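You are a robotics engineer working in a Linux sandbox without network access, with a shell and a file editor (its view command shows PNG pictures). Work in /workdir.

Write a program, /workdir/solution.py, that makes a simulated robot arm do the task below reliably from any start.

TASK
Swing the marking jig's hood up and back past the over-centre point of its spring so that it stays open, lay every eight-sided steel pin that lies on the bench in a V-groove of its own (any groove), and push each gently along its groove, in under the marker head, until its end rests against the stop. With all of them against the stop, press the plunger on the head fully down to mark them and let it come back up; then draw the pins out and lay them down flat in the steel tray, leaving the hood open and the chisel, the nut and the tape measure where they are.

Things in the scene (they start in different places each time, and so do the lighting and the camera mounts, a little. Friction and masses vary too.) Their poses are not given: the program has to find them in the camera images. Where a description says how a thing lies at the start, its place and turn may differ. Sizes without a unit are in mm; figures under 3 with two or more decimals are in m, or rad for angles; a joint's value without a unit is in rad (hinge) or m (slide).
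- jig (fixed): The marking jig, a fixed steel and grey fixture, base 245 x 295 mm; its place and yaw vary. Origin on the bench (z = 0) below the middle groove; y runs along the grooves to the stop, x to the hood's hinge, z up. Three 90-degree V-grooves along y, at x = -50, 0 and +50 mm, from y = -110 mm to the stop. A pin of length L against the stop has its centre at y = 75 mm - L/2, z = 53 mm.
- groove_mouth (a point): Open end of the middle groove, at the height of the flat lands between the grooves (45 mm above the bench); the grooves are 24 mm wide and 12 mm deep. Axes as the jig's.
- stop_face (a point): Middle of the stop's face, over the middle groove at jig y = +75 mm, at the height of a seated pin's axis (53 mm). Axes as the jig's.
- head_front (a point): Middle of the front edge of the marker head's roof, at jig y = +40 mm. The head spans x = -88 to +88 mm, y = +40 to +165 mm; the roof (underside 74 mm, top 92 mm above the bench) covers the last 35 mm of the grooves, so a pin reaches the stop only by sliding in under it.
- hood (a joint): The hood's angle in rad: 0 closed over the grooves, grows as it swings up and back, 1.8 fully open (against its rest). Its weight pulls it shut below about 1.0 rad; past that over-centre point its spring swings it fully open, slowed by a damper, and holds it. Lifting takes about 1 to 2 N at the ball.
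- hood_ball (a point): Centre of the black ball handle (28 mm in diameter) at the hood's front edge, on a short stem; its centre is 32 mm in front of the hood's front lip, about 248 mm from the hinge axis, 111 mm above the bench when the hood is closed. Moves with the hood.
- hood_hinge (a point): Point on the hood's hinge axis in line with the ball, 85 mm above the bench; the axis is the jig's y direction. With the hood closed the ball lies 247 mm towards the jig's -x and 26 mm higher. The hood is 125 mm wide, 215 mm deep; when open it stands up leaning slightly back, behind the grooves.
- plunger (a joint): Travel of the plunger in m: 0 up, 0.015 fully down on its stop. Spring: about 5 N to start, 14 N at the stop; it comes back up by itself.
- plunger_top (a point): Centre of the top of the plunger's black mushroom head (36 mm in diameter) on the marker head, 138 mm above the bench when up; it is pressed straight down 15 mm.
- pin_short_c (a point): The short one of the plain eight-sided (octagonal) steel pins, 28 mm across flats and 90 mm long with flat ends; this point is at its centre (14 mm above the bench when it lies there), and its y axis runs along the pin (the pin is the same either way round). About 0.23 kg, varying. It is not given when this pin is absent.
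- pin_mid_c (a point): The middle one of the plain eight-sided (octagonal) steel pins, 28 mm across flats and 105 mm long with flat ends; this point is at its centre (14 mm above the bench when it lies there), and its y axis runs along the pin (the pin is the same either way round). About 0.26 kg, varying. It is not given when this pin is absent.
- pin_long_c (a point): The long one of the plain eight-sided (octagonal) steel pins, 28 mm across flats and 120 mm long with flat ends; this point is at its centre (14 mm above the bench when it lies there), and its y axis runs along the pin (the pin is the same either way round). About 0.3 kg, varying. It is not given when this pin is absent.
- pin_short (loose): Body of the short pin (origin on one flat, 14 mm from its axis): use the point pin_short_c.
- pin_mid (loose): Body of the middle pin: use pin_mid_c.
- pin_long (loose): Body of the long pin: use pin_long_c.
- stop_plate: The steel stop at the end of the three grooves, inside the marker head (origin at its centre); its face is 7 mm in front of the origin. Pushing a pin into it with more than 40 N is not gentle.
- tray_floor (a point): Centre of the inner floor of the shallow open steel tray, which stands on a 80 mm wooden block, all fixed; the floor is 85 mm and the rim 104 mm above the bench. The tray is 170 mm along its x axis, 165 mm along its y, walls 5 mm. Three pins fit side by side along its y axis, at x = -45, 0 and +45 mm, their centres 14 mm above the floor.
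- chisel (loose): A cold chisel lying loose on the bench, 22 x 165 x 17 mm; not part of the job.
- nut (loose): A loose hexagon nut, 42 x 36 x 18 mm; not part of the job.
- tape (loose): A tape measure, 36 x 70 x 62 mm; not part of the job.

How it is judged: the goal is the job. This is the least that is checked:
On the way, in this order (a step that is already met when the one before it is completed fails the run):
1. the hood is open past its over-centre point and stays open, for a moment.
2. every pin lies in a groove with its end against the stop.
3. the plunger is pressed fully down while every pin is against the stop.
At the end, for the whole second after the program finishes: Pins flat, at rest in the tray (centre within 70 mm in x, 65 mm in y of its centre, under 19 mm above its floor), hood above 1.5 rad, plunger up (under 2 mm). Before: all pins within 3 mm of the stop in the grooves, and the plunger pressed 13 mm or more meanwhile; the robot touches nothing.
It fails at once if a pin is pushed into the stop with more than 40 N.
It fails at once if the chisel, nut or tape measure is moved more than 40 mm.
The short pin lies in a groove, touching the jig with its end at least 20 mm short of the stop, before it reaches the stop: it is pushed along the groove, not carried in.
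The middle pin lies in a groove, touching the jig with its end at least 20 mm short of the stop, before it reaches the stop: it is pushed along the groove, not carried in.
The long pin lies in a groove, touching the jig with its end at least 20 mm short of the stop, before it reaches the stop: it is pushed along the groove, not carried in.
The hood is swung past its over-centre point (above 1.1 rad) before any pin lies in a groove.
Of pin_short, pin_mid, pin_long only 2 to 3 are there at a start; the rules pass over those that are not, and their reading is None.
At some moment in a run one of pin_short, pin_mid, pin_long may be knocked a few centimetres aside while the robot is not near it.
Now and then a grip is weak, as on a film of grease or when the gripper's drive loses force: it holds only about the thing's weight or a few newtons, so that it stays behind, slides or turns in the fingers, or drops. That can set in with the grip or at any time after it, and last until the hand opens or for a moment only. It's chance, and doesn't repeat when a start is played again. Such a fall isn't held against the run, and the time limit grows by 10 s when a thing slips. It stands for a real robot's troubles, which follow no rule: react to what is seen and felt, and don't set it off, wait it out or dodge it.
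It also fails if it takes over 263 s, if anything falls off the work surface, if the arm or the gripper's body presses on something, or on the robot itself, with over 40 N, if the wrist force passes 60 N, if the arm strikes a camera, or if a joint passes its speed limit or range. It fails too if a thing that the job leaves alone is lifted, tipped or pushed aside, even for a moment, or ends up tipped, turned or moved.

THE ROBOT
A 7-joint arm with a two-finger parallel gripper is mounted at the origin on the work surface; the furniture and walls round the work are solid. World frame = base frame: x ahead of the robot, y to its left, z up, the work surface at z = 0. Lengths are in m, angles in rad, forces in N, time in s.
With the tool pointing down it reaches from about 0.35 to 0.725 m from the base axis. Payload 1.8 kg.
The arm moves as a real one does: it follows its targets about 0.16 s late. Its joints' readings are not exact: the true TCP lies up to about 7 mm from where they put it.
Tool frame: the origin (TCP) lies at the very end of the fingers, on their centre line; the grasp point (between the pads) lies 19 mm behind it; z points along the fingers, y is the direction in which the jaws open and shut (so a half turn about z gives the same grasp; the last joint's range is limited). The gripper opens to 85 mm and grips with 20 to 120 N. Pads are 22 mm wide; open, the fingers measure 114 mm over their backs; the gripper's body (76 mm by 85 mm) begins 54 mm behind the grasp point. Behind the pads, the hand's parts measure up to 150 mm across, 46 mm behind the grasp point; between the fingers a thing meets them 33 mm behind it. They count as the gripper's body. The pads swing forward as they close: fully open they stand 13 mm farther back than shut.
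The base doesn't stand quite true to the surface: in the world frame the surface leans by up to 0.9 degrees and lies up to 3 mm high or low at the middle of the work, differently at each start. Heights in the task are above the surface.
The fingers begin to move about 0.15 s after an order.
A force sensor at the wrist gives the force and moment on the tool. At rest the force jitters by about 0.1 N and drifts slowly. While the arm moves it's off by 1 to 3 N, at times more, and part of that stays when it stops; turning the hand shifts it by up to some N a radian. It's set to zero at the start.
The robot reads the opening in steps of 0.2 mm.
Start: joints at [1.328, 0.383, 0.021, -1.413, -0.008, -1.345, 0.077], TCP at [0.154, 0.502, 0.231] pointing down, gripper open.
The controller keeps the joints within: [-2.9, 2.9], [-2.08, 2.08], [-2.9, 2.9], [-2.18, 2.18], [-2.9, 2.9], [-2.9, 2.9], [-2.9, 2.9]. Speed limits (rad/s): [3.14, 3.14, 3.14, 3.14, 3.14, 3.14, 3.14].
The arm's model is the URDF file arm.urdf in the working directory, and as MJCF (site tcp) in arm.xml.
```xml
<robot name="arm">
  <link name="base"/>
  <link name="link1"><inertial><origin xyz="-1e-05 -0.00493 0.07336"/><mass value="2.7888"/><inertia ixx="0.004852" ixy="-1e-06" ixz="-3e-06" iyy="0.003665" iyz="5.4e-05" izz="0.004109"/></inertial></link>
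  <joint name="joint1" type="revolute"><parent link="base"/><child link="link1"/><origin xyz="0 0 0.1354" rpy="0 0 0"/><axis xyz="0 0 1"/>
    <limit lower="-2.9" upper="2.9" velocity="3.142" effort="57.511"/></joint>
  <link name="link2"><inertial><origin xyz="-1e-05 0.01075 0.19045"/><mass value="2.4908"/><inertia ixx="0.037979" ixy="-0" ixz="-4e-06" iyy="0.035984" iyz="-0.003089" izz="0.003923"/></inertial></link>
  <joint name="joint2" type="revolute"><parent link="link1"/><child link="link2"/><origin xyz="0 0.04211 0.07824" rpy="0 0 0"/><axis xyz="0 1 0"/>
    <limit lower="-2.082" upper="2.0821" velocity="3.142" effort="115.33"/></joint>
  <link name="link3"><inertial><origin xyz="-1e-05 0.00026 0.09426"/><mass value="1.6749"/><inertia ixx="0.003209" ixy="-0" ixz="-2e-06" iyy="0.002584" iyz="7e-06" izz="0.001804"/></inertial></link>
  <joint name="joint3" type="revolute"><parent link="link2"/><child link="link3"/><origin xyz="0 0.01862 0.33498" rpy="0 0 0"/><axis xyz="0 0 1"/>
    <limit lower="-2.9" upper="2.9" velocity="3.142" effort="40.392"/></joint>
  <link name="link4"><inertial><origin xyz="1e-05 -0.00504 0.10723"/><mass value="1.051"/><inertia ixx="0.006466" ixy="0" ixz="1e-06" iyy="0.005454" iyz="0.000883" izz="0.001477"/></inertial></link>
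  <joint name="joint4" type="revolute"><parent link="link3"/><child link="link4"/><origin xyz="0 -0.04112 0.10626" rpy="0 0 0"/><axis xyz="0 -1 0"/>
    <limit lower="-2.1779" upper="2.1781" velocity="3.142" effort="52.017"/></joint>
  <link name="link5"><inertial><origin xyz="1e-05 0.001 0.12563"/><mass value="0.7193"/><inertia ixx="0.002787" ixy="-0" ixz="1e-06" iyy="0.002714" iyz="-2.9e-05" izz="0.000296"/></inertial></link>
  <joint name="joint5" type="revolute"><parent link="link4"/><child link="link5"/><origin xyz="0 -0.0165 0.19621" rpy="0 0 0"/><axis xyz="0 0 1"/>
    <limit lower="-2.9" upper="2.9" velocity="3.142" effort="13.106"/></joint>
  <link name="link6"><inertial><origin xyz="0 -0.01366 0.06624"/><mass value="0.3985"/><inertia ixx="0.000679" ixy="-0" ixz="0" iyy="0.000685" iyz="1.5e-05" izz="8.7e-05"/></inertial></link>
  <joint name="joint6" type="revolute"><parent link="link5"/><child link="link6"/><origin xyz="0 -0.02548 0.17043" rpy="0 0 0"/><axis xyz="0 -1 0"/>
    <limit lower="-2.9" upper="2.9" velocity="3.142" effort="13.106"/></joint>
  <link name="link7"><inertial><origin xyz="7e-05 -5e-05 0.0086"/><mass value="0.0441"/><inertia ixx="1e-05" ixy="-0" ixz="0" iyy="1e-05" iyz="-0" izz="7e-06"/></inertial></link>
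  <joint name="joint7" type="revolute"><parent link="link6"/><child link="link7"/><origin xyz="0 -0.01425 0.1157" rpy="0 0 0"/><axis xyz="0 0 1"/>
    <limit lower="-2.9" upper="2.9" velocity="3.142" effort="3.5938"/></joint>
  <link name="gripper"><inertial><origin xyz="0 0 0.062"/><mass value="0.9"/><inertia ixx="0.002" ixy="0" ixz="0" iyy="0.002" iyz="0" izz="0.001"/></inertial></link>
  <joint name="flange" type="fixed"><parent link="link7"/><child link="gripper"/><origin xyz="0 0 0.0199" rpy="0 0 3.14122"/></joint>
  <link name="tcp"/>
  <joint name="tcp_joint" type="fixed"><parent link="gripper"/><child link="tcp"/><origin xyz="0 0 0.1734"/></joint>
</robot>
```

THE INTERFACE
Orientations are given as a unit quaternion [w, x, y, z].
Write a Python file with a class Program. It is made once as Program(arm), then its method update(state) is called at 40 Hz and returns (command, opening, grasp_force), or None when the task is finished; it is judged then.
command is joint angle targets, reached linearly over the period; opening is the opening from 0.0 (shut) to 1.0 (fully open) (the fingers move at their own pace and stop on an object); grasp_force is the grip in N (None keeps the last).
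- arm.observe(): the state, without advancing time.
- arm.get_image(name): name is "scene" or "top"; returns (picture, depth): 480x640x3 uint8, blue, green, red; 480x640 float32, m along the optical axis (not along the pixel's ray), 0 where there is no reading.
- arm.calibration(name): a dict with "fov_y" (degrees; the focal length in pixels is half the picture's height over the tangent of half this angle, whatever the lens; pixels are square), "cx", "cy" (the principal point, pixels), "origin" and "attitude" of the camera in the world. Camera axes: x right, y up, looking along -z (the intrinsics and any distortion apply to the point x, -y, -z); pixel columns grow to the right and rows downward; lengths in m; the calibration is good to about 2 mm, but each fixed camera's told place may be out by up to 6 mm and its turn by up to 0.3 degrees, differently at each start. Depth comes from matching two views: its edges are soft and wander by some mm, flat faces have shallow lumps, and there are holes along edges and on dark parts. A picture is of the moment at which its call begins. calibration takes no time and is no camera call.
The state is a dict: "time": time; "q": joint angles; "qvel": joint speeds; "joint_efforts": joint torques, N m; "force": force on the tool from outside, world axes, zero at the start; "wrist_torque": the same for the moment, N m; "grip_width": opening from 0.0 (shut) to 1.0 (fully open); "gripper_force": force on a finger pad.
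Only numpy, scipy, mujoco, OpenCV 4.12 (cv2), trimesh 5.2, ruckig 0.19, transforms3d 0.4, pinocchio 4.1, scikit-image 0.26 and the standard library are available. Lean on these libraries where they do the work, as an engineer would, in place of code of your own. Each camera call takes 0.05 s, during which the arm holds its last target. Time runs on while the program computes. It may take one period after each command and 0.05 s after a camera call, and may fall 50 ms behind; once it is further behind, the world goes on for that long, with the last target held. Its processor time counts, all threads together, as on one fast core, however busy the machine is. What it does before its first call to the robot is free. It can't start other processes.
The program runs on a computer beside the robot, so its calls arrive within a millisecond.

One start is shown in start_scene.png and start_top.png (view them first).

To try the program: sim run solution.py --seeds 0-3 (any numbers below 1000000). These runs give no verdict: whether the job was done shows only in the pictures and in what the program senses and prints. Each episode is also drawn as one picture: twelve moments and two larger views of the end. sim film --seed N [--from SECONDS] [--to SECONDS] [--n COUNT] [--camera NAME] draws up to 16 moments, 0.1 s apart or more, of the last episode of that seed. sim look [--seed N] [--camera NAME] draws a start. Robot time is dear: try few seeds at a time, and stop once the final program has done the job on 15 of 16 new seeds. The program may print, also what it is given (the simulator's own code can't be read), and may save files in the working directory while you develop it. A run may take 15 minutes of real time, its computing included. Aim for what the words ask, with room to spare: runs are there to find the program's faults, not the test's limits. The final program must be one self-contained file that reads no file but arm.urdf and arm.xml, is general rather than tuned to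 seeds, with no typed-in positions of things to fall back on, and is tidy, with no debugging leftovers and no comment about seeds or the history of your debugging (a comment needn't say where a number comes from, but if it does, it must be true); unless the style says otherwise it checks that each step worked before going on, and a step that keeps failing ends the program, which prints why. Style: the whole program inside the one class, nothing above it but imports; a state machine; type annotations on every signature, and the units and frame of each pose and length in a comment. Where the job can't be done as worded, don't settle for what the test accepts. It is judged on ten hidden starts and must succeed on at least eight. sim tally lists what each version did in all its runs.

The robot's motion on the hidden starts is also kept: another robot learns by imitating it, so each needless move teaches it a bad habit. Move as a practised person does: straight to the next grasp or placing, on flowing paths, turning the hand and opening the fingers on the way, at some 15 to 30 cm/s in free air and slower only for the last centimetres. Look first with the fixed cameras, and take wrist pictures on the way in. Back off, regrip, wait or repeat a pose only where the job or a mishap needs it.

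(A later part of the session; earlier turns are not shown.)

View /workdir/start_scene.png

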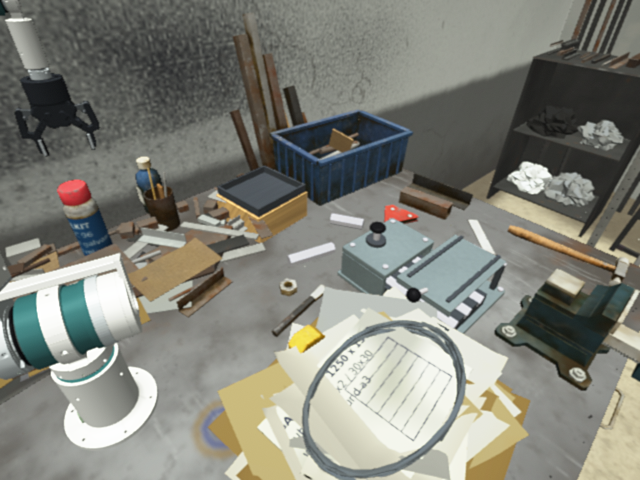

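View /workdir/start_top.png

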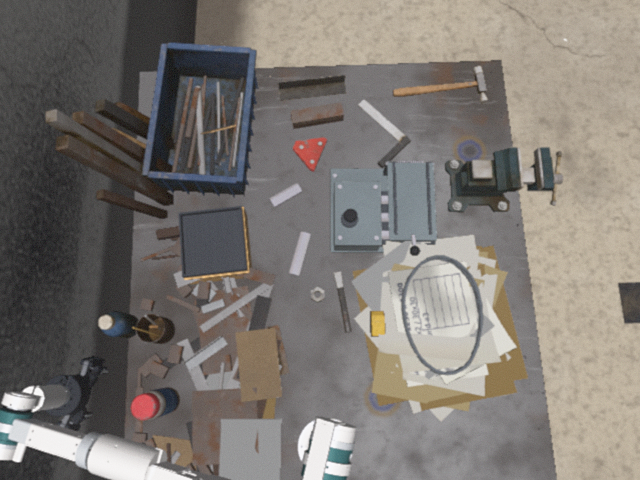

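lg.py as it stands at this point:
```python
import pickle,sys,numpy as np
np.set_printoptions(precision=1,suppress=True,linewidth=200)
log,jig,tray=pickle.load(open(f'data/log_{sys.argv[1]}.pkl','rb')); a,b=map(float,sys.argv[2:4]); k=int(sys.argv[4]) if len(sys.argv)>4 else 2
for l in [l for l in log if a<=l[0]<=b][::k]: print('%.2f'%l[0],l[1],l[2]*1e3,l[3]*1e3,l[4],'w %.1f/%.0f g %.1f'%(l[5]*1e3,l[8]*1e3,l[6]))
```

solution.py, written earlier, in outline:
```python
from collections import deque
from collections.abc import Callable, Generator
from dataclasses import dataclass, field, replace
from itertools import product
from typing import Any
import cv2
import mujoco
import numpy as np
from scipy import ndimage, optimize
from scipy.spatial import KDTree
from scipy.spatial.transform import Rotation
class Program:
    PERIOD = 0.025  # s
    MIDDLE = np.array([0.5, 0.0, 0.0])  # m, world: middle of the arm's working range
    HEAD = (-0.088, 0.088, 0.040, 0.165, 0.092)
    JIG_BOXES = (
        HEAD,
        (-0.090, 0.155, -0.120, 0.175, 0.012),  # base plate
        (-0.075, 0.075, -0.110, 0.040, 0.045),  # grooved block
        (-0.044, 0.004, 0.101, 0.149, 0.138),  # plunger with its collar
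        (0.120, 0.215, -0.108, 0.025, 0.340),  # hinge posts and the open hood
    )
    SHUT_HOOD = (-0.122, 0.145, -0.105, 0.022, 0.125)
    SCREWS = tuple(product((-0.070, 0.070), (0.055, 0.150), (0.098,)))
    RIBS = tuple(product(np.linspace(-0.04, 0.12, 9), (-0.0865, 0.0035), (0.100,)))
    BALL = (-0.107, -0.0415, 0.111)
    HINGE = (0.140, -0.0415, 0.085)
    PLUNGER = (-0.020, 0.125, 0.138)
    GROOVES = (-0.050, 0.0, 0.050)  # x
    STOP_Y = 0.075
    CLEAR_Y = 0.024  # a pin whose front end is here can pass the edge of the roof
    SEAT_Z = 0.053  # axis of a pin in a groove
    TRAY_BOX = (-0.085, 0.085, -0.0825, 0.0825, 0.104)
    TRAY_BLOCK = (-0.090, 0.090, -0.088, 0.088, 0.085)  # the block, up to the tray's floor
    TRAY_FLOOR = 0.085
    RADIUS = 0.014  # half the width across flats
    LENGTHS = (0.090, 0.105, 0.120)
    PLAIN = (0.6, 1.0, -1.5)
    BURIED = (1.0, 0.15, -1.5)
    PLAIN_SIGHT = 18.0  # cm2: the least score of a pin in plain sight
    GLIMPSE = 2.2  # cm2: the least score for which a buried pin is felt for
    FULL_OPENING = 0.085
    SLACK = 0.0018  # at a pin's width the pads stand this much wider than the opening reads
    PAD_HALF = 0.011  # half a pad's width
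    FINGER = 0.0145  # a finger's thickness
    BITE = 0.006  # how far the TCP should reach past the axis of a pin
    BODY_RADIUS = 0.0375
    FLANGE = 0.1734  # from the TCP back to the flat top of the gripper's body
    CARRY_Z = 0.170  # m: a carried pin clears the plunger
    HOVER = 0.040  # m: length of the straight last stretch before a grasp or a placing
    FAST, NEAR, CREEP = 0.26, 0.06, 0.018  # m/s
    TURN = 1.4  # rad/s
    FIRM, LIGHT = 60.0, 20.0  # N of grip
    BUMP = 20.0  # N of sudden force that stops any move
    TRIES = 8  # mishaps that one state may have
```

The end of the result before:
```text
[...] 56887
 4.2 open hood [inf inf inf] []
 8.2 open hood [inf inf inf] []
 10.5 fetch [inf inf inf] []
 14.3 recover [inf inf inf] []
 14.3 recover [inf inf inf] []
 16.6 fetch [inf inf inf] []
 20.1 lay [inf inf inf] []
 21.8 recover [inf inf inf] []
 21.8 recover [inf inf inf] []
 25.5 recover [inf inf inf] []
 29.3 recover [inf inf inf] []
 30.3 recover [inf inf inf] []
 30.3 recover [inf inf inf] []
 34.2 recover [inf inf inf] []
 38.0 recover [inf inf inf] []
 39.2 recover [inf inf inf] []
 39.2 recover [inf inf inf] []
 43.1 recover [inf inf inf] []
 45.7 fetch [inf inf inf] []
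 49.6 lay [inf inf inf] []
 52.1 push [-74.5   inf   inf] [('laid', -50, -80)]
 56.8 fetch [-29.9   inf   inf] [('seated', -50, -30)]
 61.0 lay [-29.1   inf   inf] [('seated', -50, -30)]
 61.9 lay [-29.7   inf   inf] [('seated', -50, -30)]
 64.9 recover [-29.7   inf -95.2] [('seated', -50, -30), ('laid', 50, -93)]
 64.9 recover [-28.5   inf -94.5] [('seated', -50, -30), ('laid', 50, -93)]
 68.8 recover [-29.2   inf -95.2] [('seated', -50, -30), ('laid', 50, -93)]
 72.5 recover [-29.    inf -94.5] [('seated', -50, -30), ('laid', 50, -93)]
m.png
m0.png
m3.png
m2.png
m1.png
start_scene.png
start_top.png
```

```bash
cd /workdir && sim film --help; ls; ls runs* 2>/dev/null | head; sim film --seed 3 --n 2 --camera top
```

```text
usage: sim film [-h] [--seed SEED] [--from START] [--to STOP] [--n N]
                [--camera CAMERA]

options:
  -h, --help       show this help message and exit
  --seed SEED
  --from START
  --to STOP
  --n N
  --camera CAMERA
a.py
arm.urdf
arm.xml
data
dev.py
drop.py
ed.py
exp1.py
fx.py
g.log
geom.py
grab.py
head.py
jf.pkl
lg.py
m.png
m0.png
m1.png
m2.png
m3.png
o0.log
o20.log
o40.log
o60.log
off.py
off2.py
off3.py
p1.py
perc.py
pics
rp.py
sol_v8.py
solution.py
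start_scene.png
start_top.png
t1.py
util.py
z.py
picture: /workdir/pics/part_5_3.png
```

```bash
cd /workdir && ls -t pics | head -20; for s in 7 28 32; do sim film --seed $s --n 2 --camera top; done; python - <<'EOF'
import cv2,glob,os,numpy as np
f=sorted(glob.glob('pics/part_*'),key=os.path.getmtime)[-4:]
print(f); im=[cv2.imread(x) for x in f]; print([i.shape for i in im]); cv2.imwrite('m.png',np.vstack(im))
EOF
```

View /workdir/m.png

```text
part_5_3.png
film_99_12.png
film_99_10.png
film_99_9.png
film_99_8.png
film_95_32.png
film_95_28.png
film_95_7.png
film_95_3.png
film_91_7.png
film_91_6.png
film_91_3.png
film_91_2.png
part_4_7.png
film_87_7.png
film_87_6.png
film_87_3.png
film_87_2.png
part_3_0.png
part_2_0.png
picture: /workdir/pics/part_6_7.png
picture: /workdir/pics/part_7_28.png
picture: /workdir/pics/part_8_32.png
['pics/part_5_3.png', 'pics/part_6_7.png', 'pics/part_7_28.png', 'pics/part_8_32.png']
[(450, 1200, 3), (450, 1200, 3), (450, 1200, 3), (450, 1200, 3)]
```

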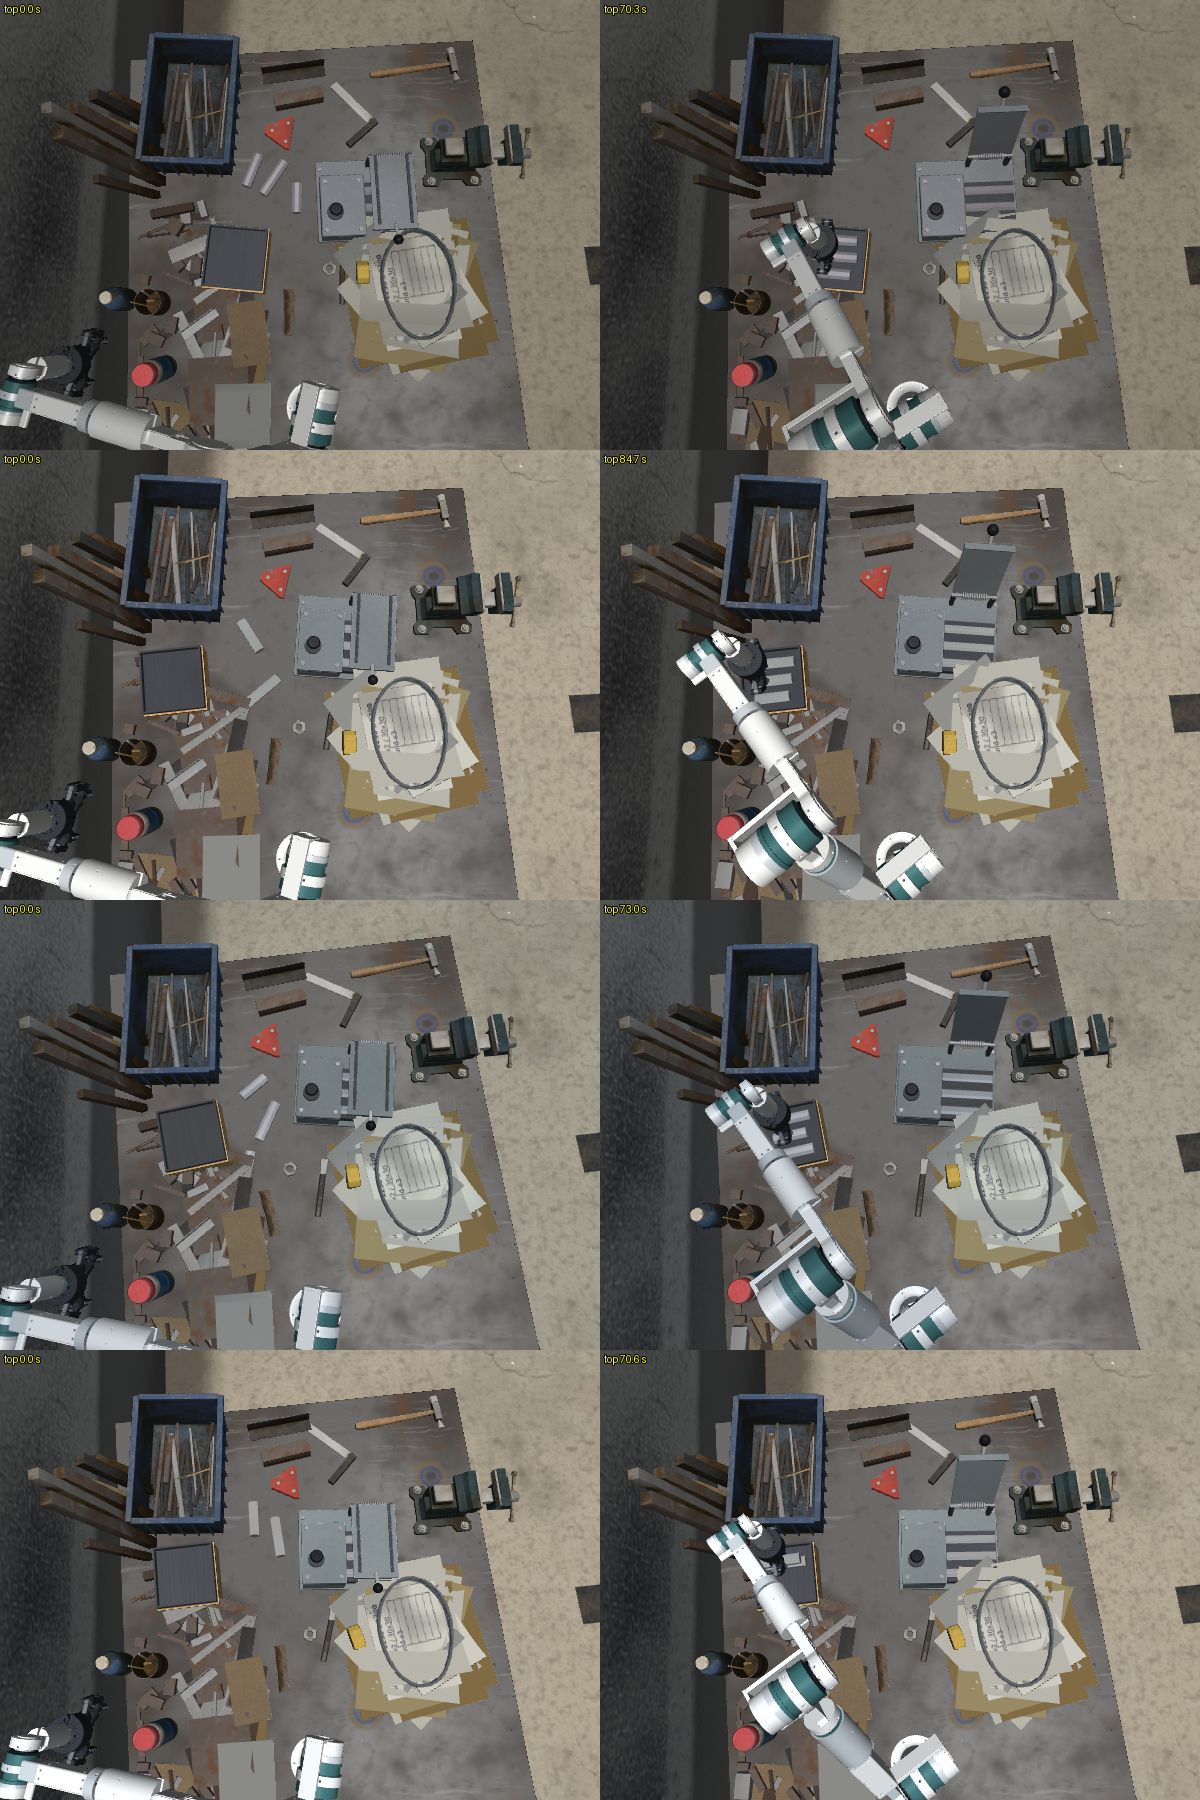

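```bash
cd /workdir && python - <<'EOF'
import cv2,numpy as np
m=cv2.imread('m.png'); rows=[]
for i in range(4):
    a=m[450*i:450*i+450,:600][220:330,270:390]; b=m[450*i:450*i+450,600:][220:330,270:390]
    d=np.clip(cv2.absdiff(a,b).astype(int)*5,0,255).astype(np.uint8)
    rows.append(cv2.resize(np.hstack([a,b,d]),None,fx=3,fy=3,interpolation=cv2.INTER_CUBIC))
cv2.imwrite('m0.png',np.vstack(rows))
EOF
```

View /workdir/m0.png

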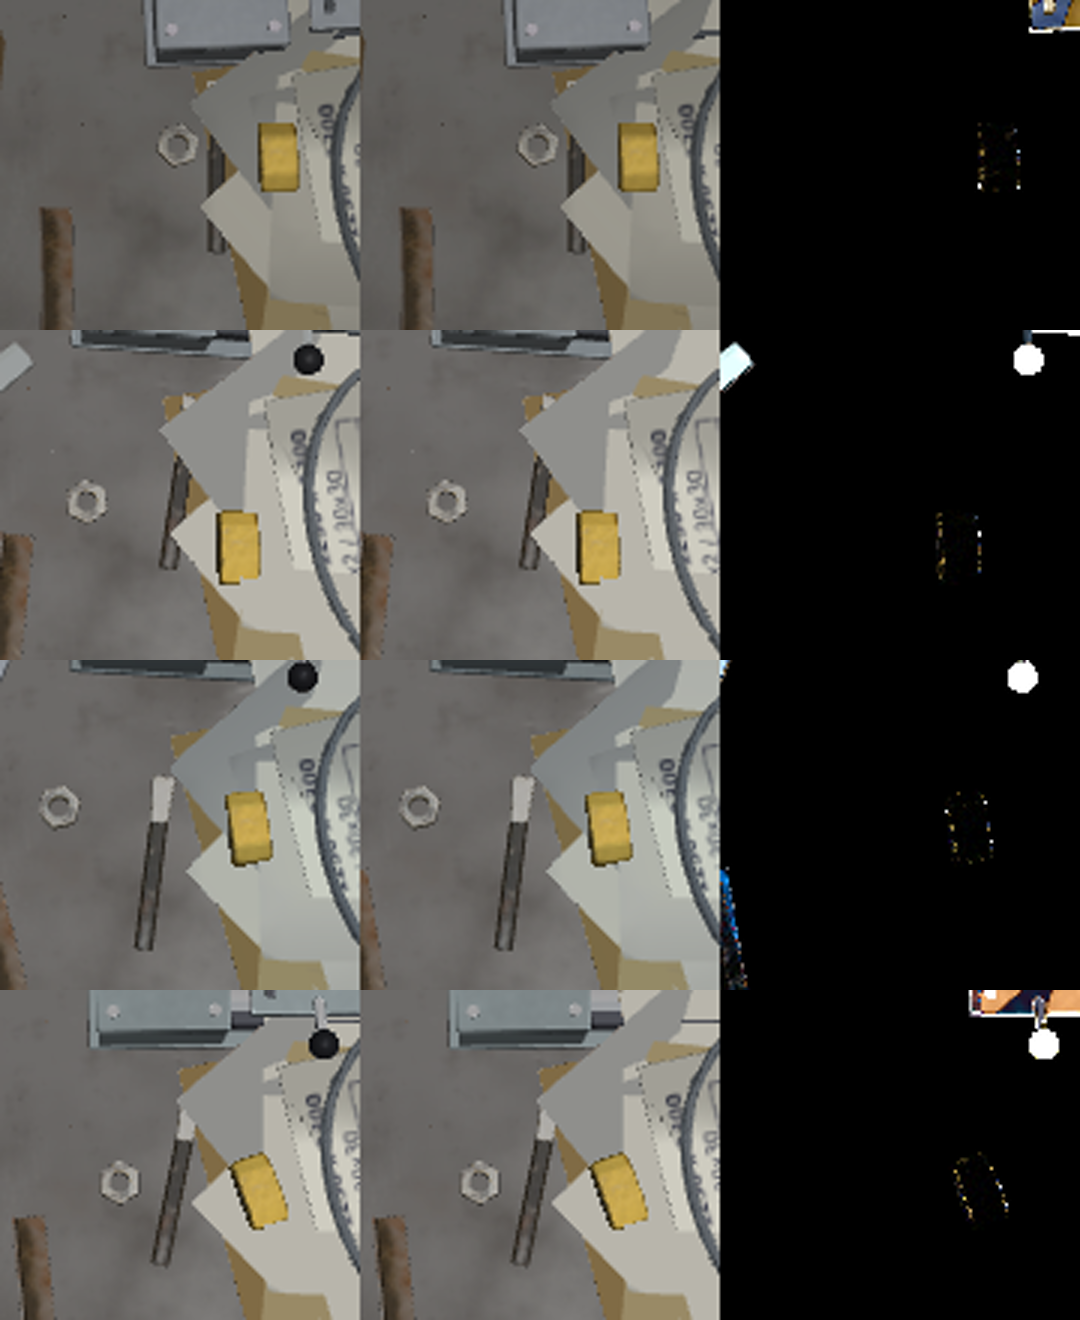

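```bash
cd /workdir && python - <<'EOF'
import cv2,numpy as np
m=cv2.imread('m.png'); rows=[]
for i in range(4):
    a=m[450*i:450*i+450,:600]; b=m[450*i:450*i+450,600:]
    d=np.clip(cv2.absdiff(a,b).astype(int)*5,0,255).astype(np.uint8)
    rows.append(d)
cv2.imwrite('m0.png',np.vstack([np.hstack(rows[:2]),np.hstack(rows[2:])]))
EOF
sim film --seed 28 --n 12 --camera top --from 8 --to 50
```

View /workdir/m0.png

```text
picture: /workdir/pics/part_9_28.png
```

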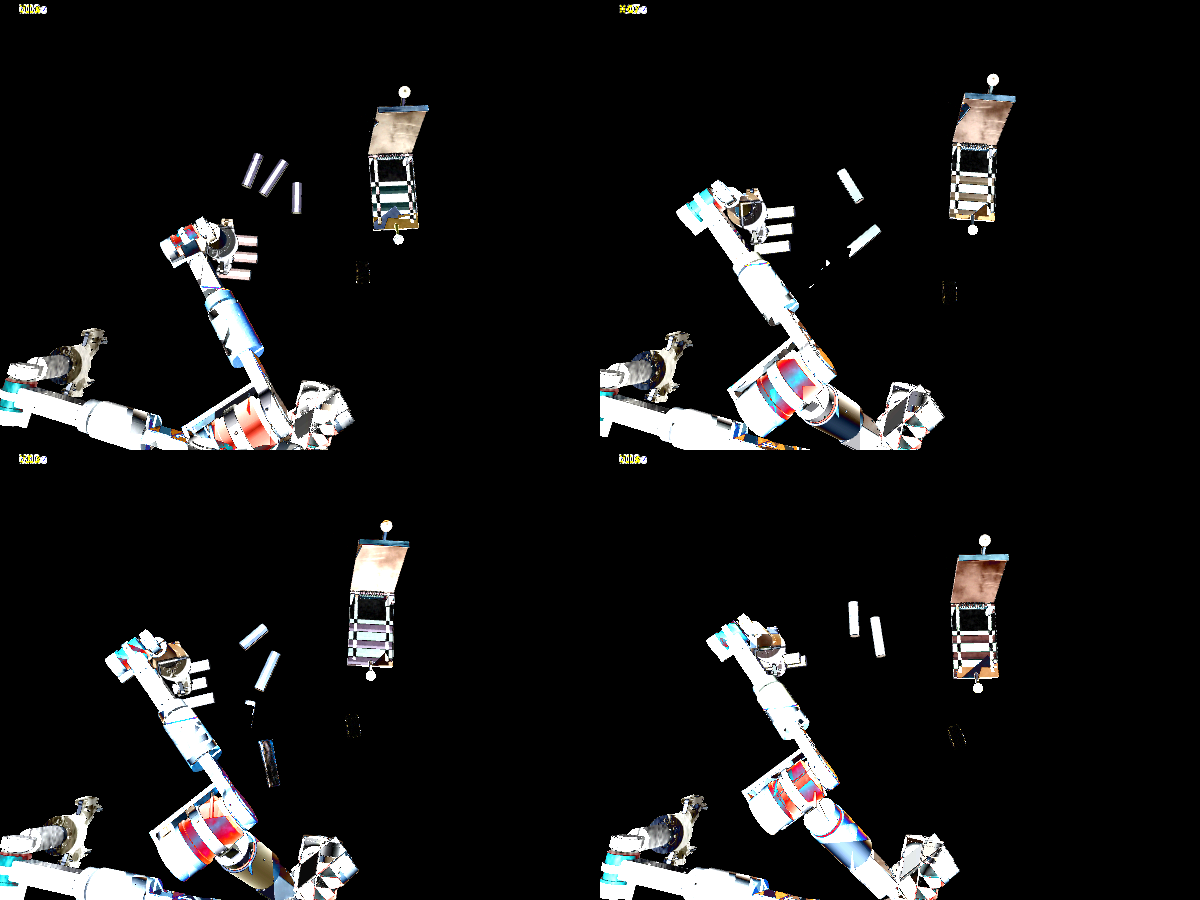

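View /workdir/pics/part_9_28.png

```bash
cd /workdir && cat off2.py; cat util.py; ls -lt data/log* | head -12; grep -l "" /tmp/bash_jobs.*/*/stdout | xargs grep -l "seed 28" | head
```

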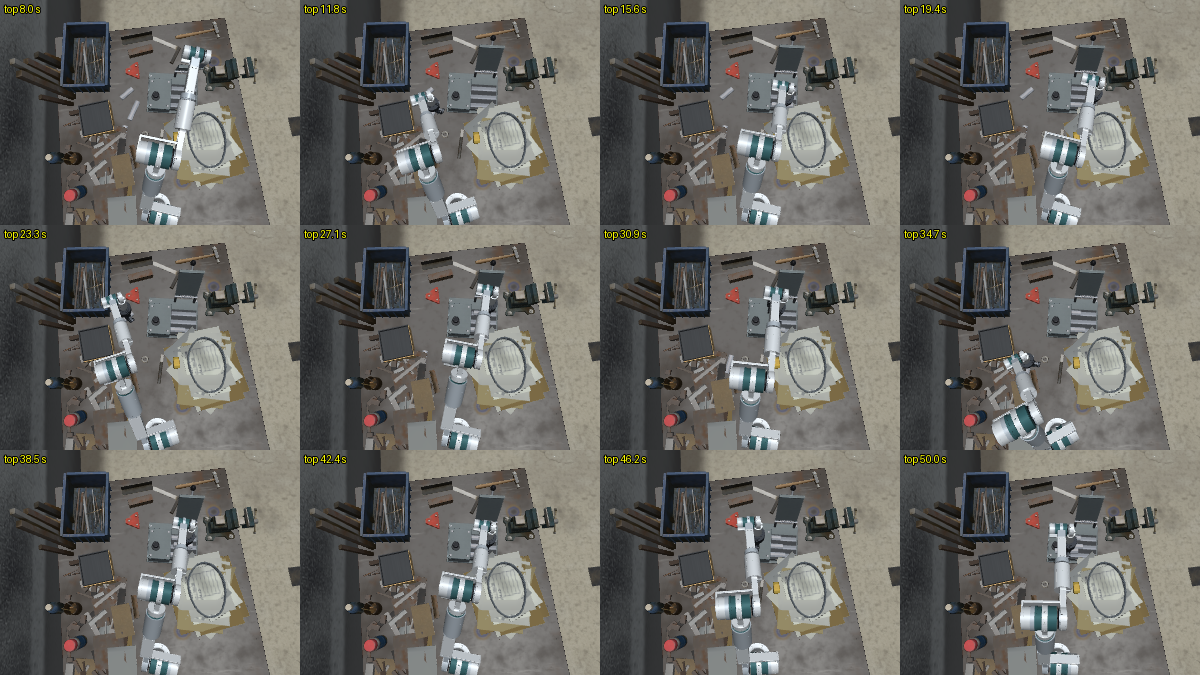

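```text
import sys,time,pickle,numpy as np,cv2
from solution import Program
np.set_printoptions(precision=1,suppress=True,linewidth=170)
class Arm:
    def __init__(s,d): s.d=d; s.k=0
    def get_image(s,c): s.k+=1; return s.d[c][s.k%4]
    def calibration(s,c): return s.d[c+'_cal']
    def observe(s): return s.d['st']
def clock(f):
    t=time.process_time(); r=f(); return r,round((time.process_time()-t)*1e3)
for s in range(int(sys.argv[1]),int(sys.argv[2])):
    p=Program(Arm(pickle.load(open(f'data/s{s}.pkl','rb')))); _,t0=clock(lambda:p.update(p.arm.d['st'])); p.hood_open=True; o=''
    for q in p.pins:
        (g,w),t=clock(lambda:p._plan_grasp(q)); pts=g[:3]+p._hand_outline(w)@p._rotation(g).T
        sol=p._fixture_gap(pts).min(); cl=min(p.clutter.query(pts)[0].min(),*[p._pin_gap(r.pose,pts).min() for r in p.pins if r is not q])
        sh=np.linalg.norm((g-q.pose)[:2])
        if sh>.001 or w not in(.06,.085) or min(sol,cl)<.006 or q.buried: o+=f'\n     {q.pose[[0,1,3]]*1e3} {"B" if q.buried else ""} shift {sh*1e3:.0f} lean {np.linalg.norm(g[4:]):.2f} w {w} solid {sol*1e3:.0f} clutter {cl*1e3:.0f} t {t}'
    V,t1=clock(lambda:p._look('scene')); _,t2=clock(lambda:p._fit_pin(V,p.pins[0].pose,(.008,.001,.002,.01,.04,.008))); m,t3=clock(lambda:p._follow_up(V))
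    T=p._look('top')[0]; P=T.points[(T.depth>0)&(T.points[...,2]>.055)]; P=P[p._into(p.jig,P)[:,1]<-.125]
    from scipy.spatial import KDTree
    g=np.r_[p._out_of(p.jig,[.05,-.118,.053]),p.jig[2]+np.pi/2,0,0]; vise=KDTree(P).query(g[:3]+p._hand_outline(.036)@p._rotation(g).T)[0].min()
    if o or m: print(s,len(p.pins),p.error*1e3,'t',t0,t1,t2,t3,'vise %.0f'%(vise*1e3),'MOVED' if m else '',o)
import numpy as np, pickle, glob, cv2
from scipy.spatial.transform import Rotation as Rot
def camR(cal): 
    w,x,y,z=cal['attitude']; return Rot.from_quat([x,y,z,w]).as_matrix()
def cloud(depth,cal):
    f=240/np.tan(np.radians(cal['fov_y'])/2)
    v,u=np.mgrid[:480,:640]
    p=np.stack([(u-cal['cx'])/f*depth,-(v-cal['cy'])/f*depth,-depth],-1)
    return p@camR(cal).T+cal['origin']
def proj(P,cal):
    f=240/np.tan(np.radians(cal['fov_y'])/2)
    p=(P-cal['origin'])@camR(cal)
    return np.stack([cal['cx']+f*p[...,0]/-p[...,2],cal['cy']-f*p[...,1]/-p[...,2]],-1)
def avg(frames):
    D=np.array([f[1] for f in frames]); n=(D>0).sum(0)
    return np.mean([f[0] for f in frames],0).astype(np.uint8), np.where(n>0,D.sum(0)/np.maximum(n,1),0)
def level(D,cal):
    P=cloud(D,cal)[D>0]
    P=P[(P[:,0]>.1)&(P[:,0]<.85)&(abs(P[:,1]+.1)<.4)&(abs(P[:,2])<.025)]
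    A=np.c_[P[:,0]-.5,P[:,1],np.ones(len(P))]; w=np.ones(len(P),bool)
    for t in (.012,.008,.005,.004,.004,.004):
        k=np.linalg.lstsq(A[w],P[w,2],rcond=None)[0]; r=P[:,2]-A@k; w=abs(r)<t
    R=Rot.from_rotvec([-k[1],k[0],0]).as_matrix(); c=np.array([.5,0,k[2]])
    q=Rot.from_matrix(R@camR(cal)).as_quat()
    return dict(cal,origin=R@(cal['origin']-c)+[.5,0,0],attitude=q[[3,0,1,2]])
def ray(uv,z,cal):
    f=240/np.tan(np.radians(cal['fov_y'])/2)
    d=camR(cal)@np.array([(uv[0]-cal['cx'])/f,-(uv[1]-cal['cy'])/f,-1]); return cal['origin']+d*(z-cal['origin'][2])/d[2]
def ortho(img,cal,R,o,xs,ys,z):
    X,Y=np.meshgrid(xs,ys); P=np.stack([X,Y,np.full_like(X,z)],-1)@R.T+[o[0],o[1],0]
    uv=proj(P,cal).astype(np.float32); return cv2.remap(img.astype(np.float32),uv[...,0],uv[...,1],cv2.INTER_LINEAR)
-rw-r--r-- 1 agent agent  968333 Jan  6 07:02 data/log_56737.pkl
-rw-r--r-- 1 agent agent  844101 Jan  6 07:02 data/log_56887.pkl
-rw-r--r-- 1 agent agent  824837 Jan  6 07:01 data/log_57281.pkl
-rw-r--r-- 1 agent agent  896912 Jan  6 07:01 data/log_56054.pkl
-rw-r--r-- 1 agent agent 1021439 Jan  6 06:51 data/log_58200.pkl
-rw-r--r-- 1 agent agent  834962 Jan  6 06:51 data/log_55916.pkl
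-rw-r--r-- 1 agent agent  879527 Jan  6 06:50 data/log_59121.pkl
-rw-r--r-- 1 agent agent  848529 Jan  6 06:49 data/log_55455.pkl
-rw-r--r-- 1 agent agent  939575 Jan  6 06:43 data/log_56358.pkl
-rw-r--r-- 1 agent agent  897527 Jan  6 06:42 data/log_57849.pkl
-rw-r--r-- 1 agent agent  742990 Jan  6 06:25 data/log_58298.pkl
```

```bash
cd /workdir && OMP_NUM_THREADS=1 python off2.py 28 29; cat > t2.py <<'EOF'
import sys,pickle,numpy as np,cv2
from solution import Program
np.set_printoptions(precision=1,suppress=True,linewidth=170)
class Arm:
    def __init__(s,d): s.d=d; s.k=0
    def get_image(s,c): s.k+=1; return s.d[c][s.k%4]
    def calibration(s,c): return s.d[c+'_cal']
    def observe(s): return s.d['st']
out=[]
for s in map(int,sys.argv[1:]):
    d=pickle.load(open(f'data/s{s}.pkl','rb')); p=Program(Arm(d)); p.update(d['st']); p.hood_open=True
    print(s,int(p.jig[0]*1e5))
    T=p._look('top',frames=3)[0]; im=np.mean([f[0] for f in d['top']],0).astype(np.uint8)
    K=4; x0,y0=170,190; W=200
    a=cv2.resize(cv2.convertScaleAbs(im[y0:y0+W,x0:x0+W],alpha=1.4),None,fx=K,fy=K,interpolation=cv2.INTER_CUBIC)
    h=cv2.resize(cv2.applyColorMap(np.clip(T.points[y0:y0+W,x0:x0+W,2]/.07*255,0,255).astype(np.uint8),cv2.COLORMAP_JET),None,fx=K,fy=K,interpolation=0)
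    def dots(P,c,img):
        u,v,_=T.camera.project(np.asarray(P))
        for i,j in zip(u,v): cv2.circle(img,(int((i-x0+.5)*K),int((j-y0+.5)*K)),1,c,-1)
    dots(p.clutter.data,(0,0,255),a)
    for q in p.pins:
        g,w=p._plan_grasp(q); pts=g[:3]+p._hand_outline(w)@p._rotation(g).T
        for img in(a,h):
            dots(pts[pts[:,2]<.04],(0,255,0),img); dots(q.pose[:3]+np.linspace(-.5,.5,30)[:,None]*p._axis(q.pose)*q.pose[5],(255,0,255),img)
    out.append(np.hstack([a,h]))
cv2.imwrite('m.png',np.vstack(out))
EOF
OMP_NUM_THREADS=1 python t2.py 28; for i in 58200 55916 59121 55455; do python -c "
import pickle;l=pickle.load(open('data/log_$i.pkl','rb'));print($i,l[0][-1][0])"; done
```

View /workdir/m.png

```text
28 3 [-5.6  6.6 -6. ] t 1356 26 43 12 vise 46  
     [ 399.9  165.2 2904.3]  shift 1 lean 0.18 w 0.038 solid 5 clutter 49 t 115
28 59114
58200 83.2333
55916 69.2833
59121 71.5
55455 68.8417
```

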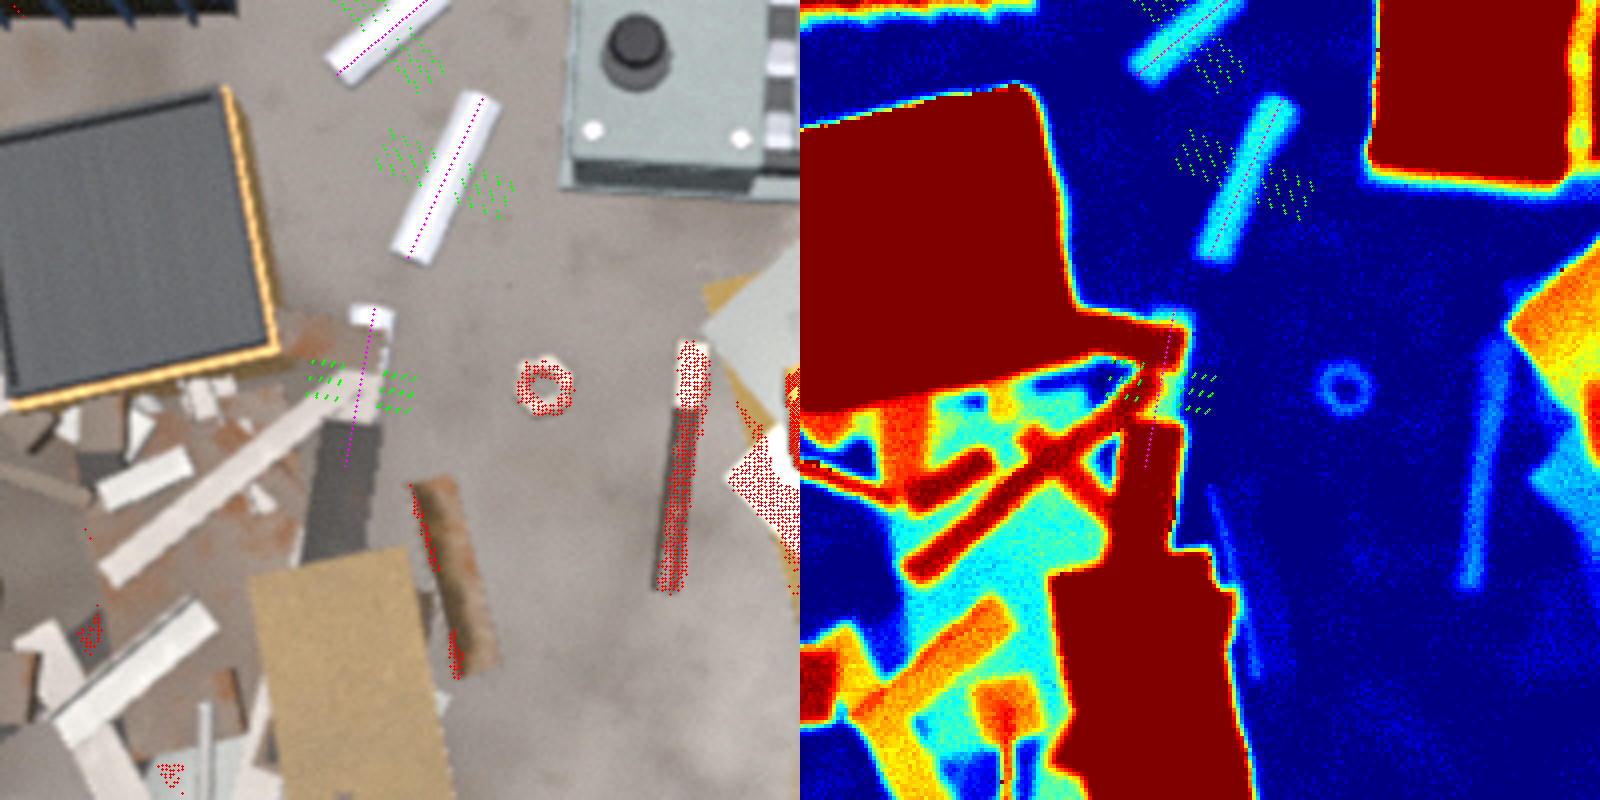

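```bash
cd /workdir && f=$(grep -l "log_59121" /tmp/bash_jobs.*/*/stdout | head -1); echo $f; grep -n -B60 "log_59121" $f | tail -62; python lg.py 59121 32 39 6; sim film --seed 28 --n 16 --camera top --from 26 --to 41
```

```text

32.02 fetch [423.  122.3 167.6] [ 397.5  152.4  118.5 -224.1  340.9  -76.9] [-1.  -1.4  0.5] w 47.9/48 g 0.0
32.17 fetch [409.  141.3 153.5] [ 397.1  152.9   92.7 -221.8  341.4  -77. ] [-2.   0.1  1. ] w 47.9/48 g 0.0
32.32 fetch [401.3 153.1 132.1] [ 397.1  152.9   68.6 -221.8  341.4  -77. ] [-2.4 -0.4  0.6] w 47.9/48 g 0.0
32.47 fetch [399.3 157.4 107.9] [ 397.1  152.9   55.  -221.8  341.4  -77. ] [-2.4 -0.4 -0. ] w 47.9/48 g 0.0
32.80 fetch [398.2 157.   76. ] [ 397.1  152.9   93.9 -221.8  341.4  -77. ] [-1.6 -0.5 -0.5] w 47.9/48 g 0.0
32.95 fetch [397.  154.6  67. ] [ 396.5  152.5  132.7 -223.7  333.1  -75.1] [-1.8 -0.7 -0.6] w 47.9/48 g 0.0
33.10 fetch [393.8 150.3  81.9] [ 388.9  147.7  167.8 -248.   226.1  -51. ] [-2.3 -1.7 -0.6] w 47.9/48 g 0.0
33.25 fetch [394.1 149.6 116. ] [ 376.3  139.7  156.7 -288.3   48.9  -11. ] [-1.9 -2.3  1.4] w 47.9/48 g 0.0
33.40 fetch [389.1 141.9 146.3] [ 373.2  137.7  127.1 -298.4    4.7   -1.1] [-1.5 -3.   1.7] w 47.9/60 g 0.0
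33.55 fetch [377.6 143.  152. ] [ 372.8  137.5   99.8 -299.4    0.     0. ] [-1.7 -2.3  1.4] w 57.4/60 g 0.0
33.70 fetch [374.9 141.4 135.9] [ 372.8  137.5   75.9 -299.4    0.     0. ] [-0.9 -2.2  0.5] w 60.0/60 g 0.0
33.85 fetch [372.2 140.1 110. ] [ 372.8  137.5   52.  -299.4    0.     0. ] [-0.7  1.5 -0.7] w 60.0/60 g 0.0
34.05 fetch [371.  139.5  80.7] [ 372.8  137.5   40.6 -299.4    0.     0. ] [-0.9 -2.   0.1] w 60.0/60 g 0.0
34.20 fetch [371.3 139.4  61.5] [ 372.8  137.5   31.8 -299.4    0.     0. ] [-0.9 -0.2  0. ] w 60.0/60 g 0.0
34.35 fetch [372.1 138.6  46.3] [ 372.8  137.5   22.9 -299.4    0.     0. ] [-1.3 -0.1 -0.8] w 60.0/60 g 0.0
34.50 fetch [372.8 137.5  35.6] [ 372.8  137.5   14.  -299.4    0.     0. ] [-1.5 -0.9  0.3] w 60.0/60 g 0.0
34.65 fetch [373.  137.1  26.2] [ 372.8  137.5    8.9 -299.4    0.     0. ] [-1.5 -0.6 -0.1] w 60.0/60 g 0.0
34.80 fetch [372.9 137.3  17.7] [ 372.8  137.5    8.  -299.4    0.     0. ] [-0.6 -0.   0. ] w 60.0/60 g 0.0
34.95 fetch [372.8 137.4  11.6] [ 372.8  137.5    8.  -299.4    0.     0. ] [-0.8 -0.6  0.2] w 60.0/0 g 0.0
35.10 fetch [372.8 137.4   8.8] [ 372.8  137.5    8.  -299.4    0.     0. ] [-1.1 -0.2  0.2] w 60.0/0 g 0.0
35.25 fetch [372.9 137.4   8.2] [ 372.8  137.5    8.  -299.4    0.     0. ] [-1.3 -0.3  0.2] w 39.4/0 g 0.0
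35.40 fetch [373.2 137.7   8.5] [ 372.8  137.5   11.6 -299.4    0.     0. ] [-0.8 -1.1  5. ] w 28.1/0 g 61.2
35.55 fetch [373.2 137.7   8.5] [ 372.8  137.5   33.5 -299.4    0.     0. ] [-1.1 -0.1  7.3] w 28.1/0 g 61.3
35.70 lay [373.7 138.2   7.3] [ 372.8  137.5   61.  -299.4    0.     0. ] [-1.4  1.  -3.1] w 28.1/0 g 60.2
35.85 lay [371.9 136.2  22.5] [ 372.8  137.5   99.9 -299.4    0.     0. ] [-1.3  0.2 -2.4] w 28.1/0 g 60.2
36.00 lay [372.3 136.7  48.7] [ 375.8  133.   138.1 -318.9    0.     0. ] [-1.2  0.9 -3. ] w 28.1/0 g 60.1
36.15 lay [371.9 136.9  83.8] [ 391.   109.8  163.8 -419.2    0.     0. ] [-1.2 -0.3 -5. ] w 28.1/0 g 60.1
36.30 lay [373.6 136.7 120.2] [ 412.1   77.9  170.  -557.3    0.     0. ] [-0.7  1.5 -2.5] w 28.1/0 g 60.1
36.45 lay [385.  118.7 148.8] [ 433.5   45.4  170.  -698.2    0.     0. ] [-1.5 -1.1 -0.7] w 28.1/0 g 60.1
36.60 lay [403.3  91.4 164.1] [ 454.9   12.9  170.  -839.     0.     0. ] [-1.  -1.9 -1.4] w 28.1/0 g 60.1
36.75 lay [423.7  61.3 168.1] [ 476.4  -19.6  170.  -979.9    0.     0. ] [-0.8 -0.5 -3.9] w 28.1/0 g 60.1
36.90 lay [445.3  29.1 168.9] [  497.8   -52.1   170.  -1120.7     0.      0. ] [-2.2  0.1 -1.2] w 28.1/0 g 60.1
37.05 lay [467.  -3. 169.] [  519.2   -84.6   170.  -1261.6     0.      0. ] [-2.7  1.7 -1.4] w 28.1/0 g 60.1
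37.20 lay [488.9 -34.9 169. ] [  540.7  -117.2   170.  -1402.4     0.      0. ] [-2.2 -0.8 -2.8] w 28.1/0 g 60.1
37.35 lay [510.9 -67.1 168.9] [  559.   -144.9   168.6 -1522.7     0.      0. ] [-1.7  0.2 -2.7] w 28.1/0 g 60.1
37.50 lay [532.9 -99.3 168.8] [  574.4  -168.3   158.9 -1624.1     0.      0. ] [-1.2  1.8 -1.4] w 28.1/0 g 60.1
37.65 lay [ 552.2 -129.4  167. ] [  584.8  -184.1   136.3 -1692.4     0.      0. ] [-2.1  1.8 -1.9] w 28.1/0 g 60.1
37.80 lay [ 567.7 -156.9  159.3] [  587.2  -187.8   107.5 -1708.3     0.      0. ] [-0.9  0.1 -0.6] w 28.1/0 g 60.1
37.95 lay [ 579.9 -173.6  141.7] [  587.3  -187.6    86.  -1708.3     0.      0. ] [-1.   1.4 -1.4] w 28.1/0 g 60.1
38.15 lay [ 588.  -184.4  116.4] [  587.4  -186.9    77.  -1708.3     0.      0. ] [-1.5  0.3 -2.2] w 28.1/0 g 60.1
38.30 lay [ 589.4 -186.5   96.2] [  587.5  -186.1    68.1 -1708.3     0.      0. ] [-1.6  0.6 -3. ] w 28.1/0 g 60.1
38.45 lay [ 588.4 -186.5   81.9] [  587.6  -185.3    59.1 -1708.3     0.      0. ] [-1.7  0.4 -2.8] w 28.1/0 g 60.1
38.60 lay [ 588.  -186.3   71.8] [  587.7  -184.6    50.1 -1708.3     0.      0. ] [-1.3  1.2 -1.7] w 28.1/0 g 60.1
38.75 lay [ 587.7 -186.1   62.5] [  587.7  -184.6    47.3 -1708.3     0.      0. ] [-0.9  0.7 -1.7] w 28.1/0 g 60.1
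38.90 lay [ 587.6 -185.4   54.1] [  587.7  -184.6    44.6 -1708.3     0.      0. ] [-1.1  0.3 -1.8] w 28.1/0 g 60.1
picture: /workdir/pics/part_10_28.png
```

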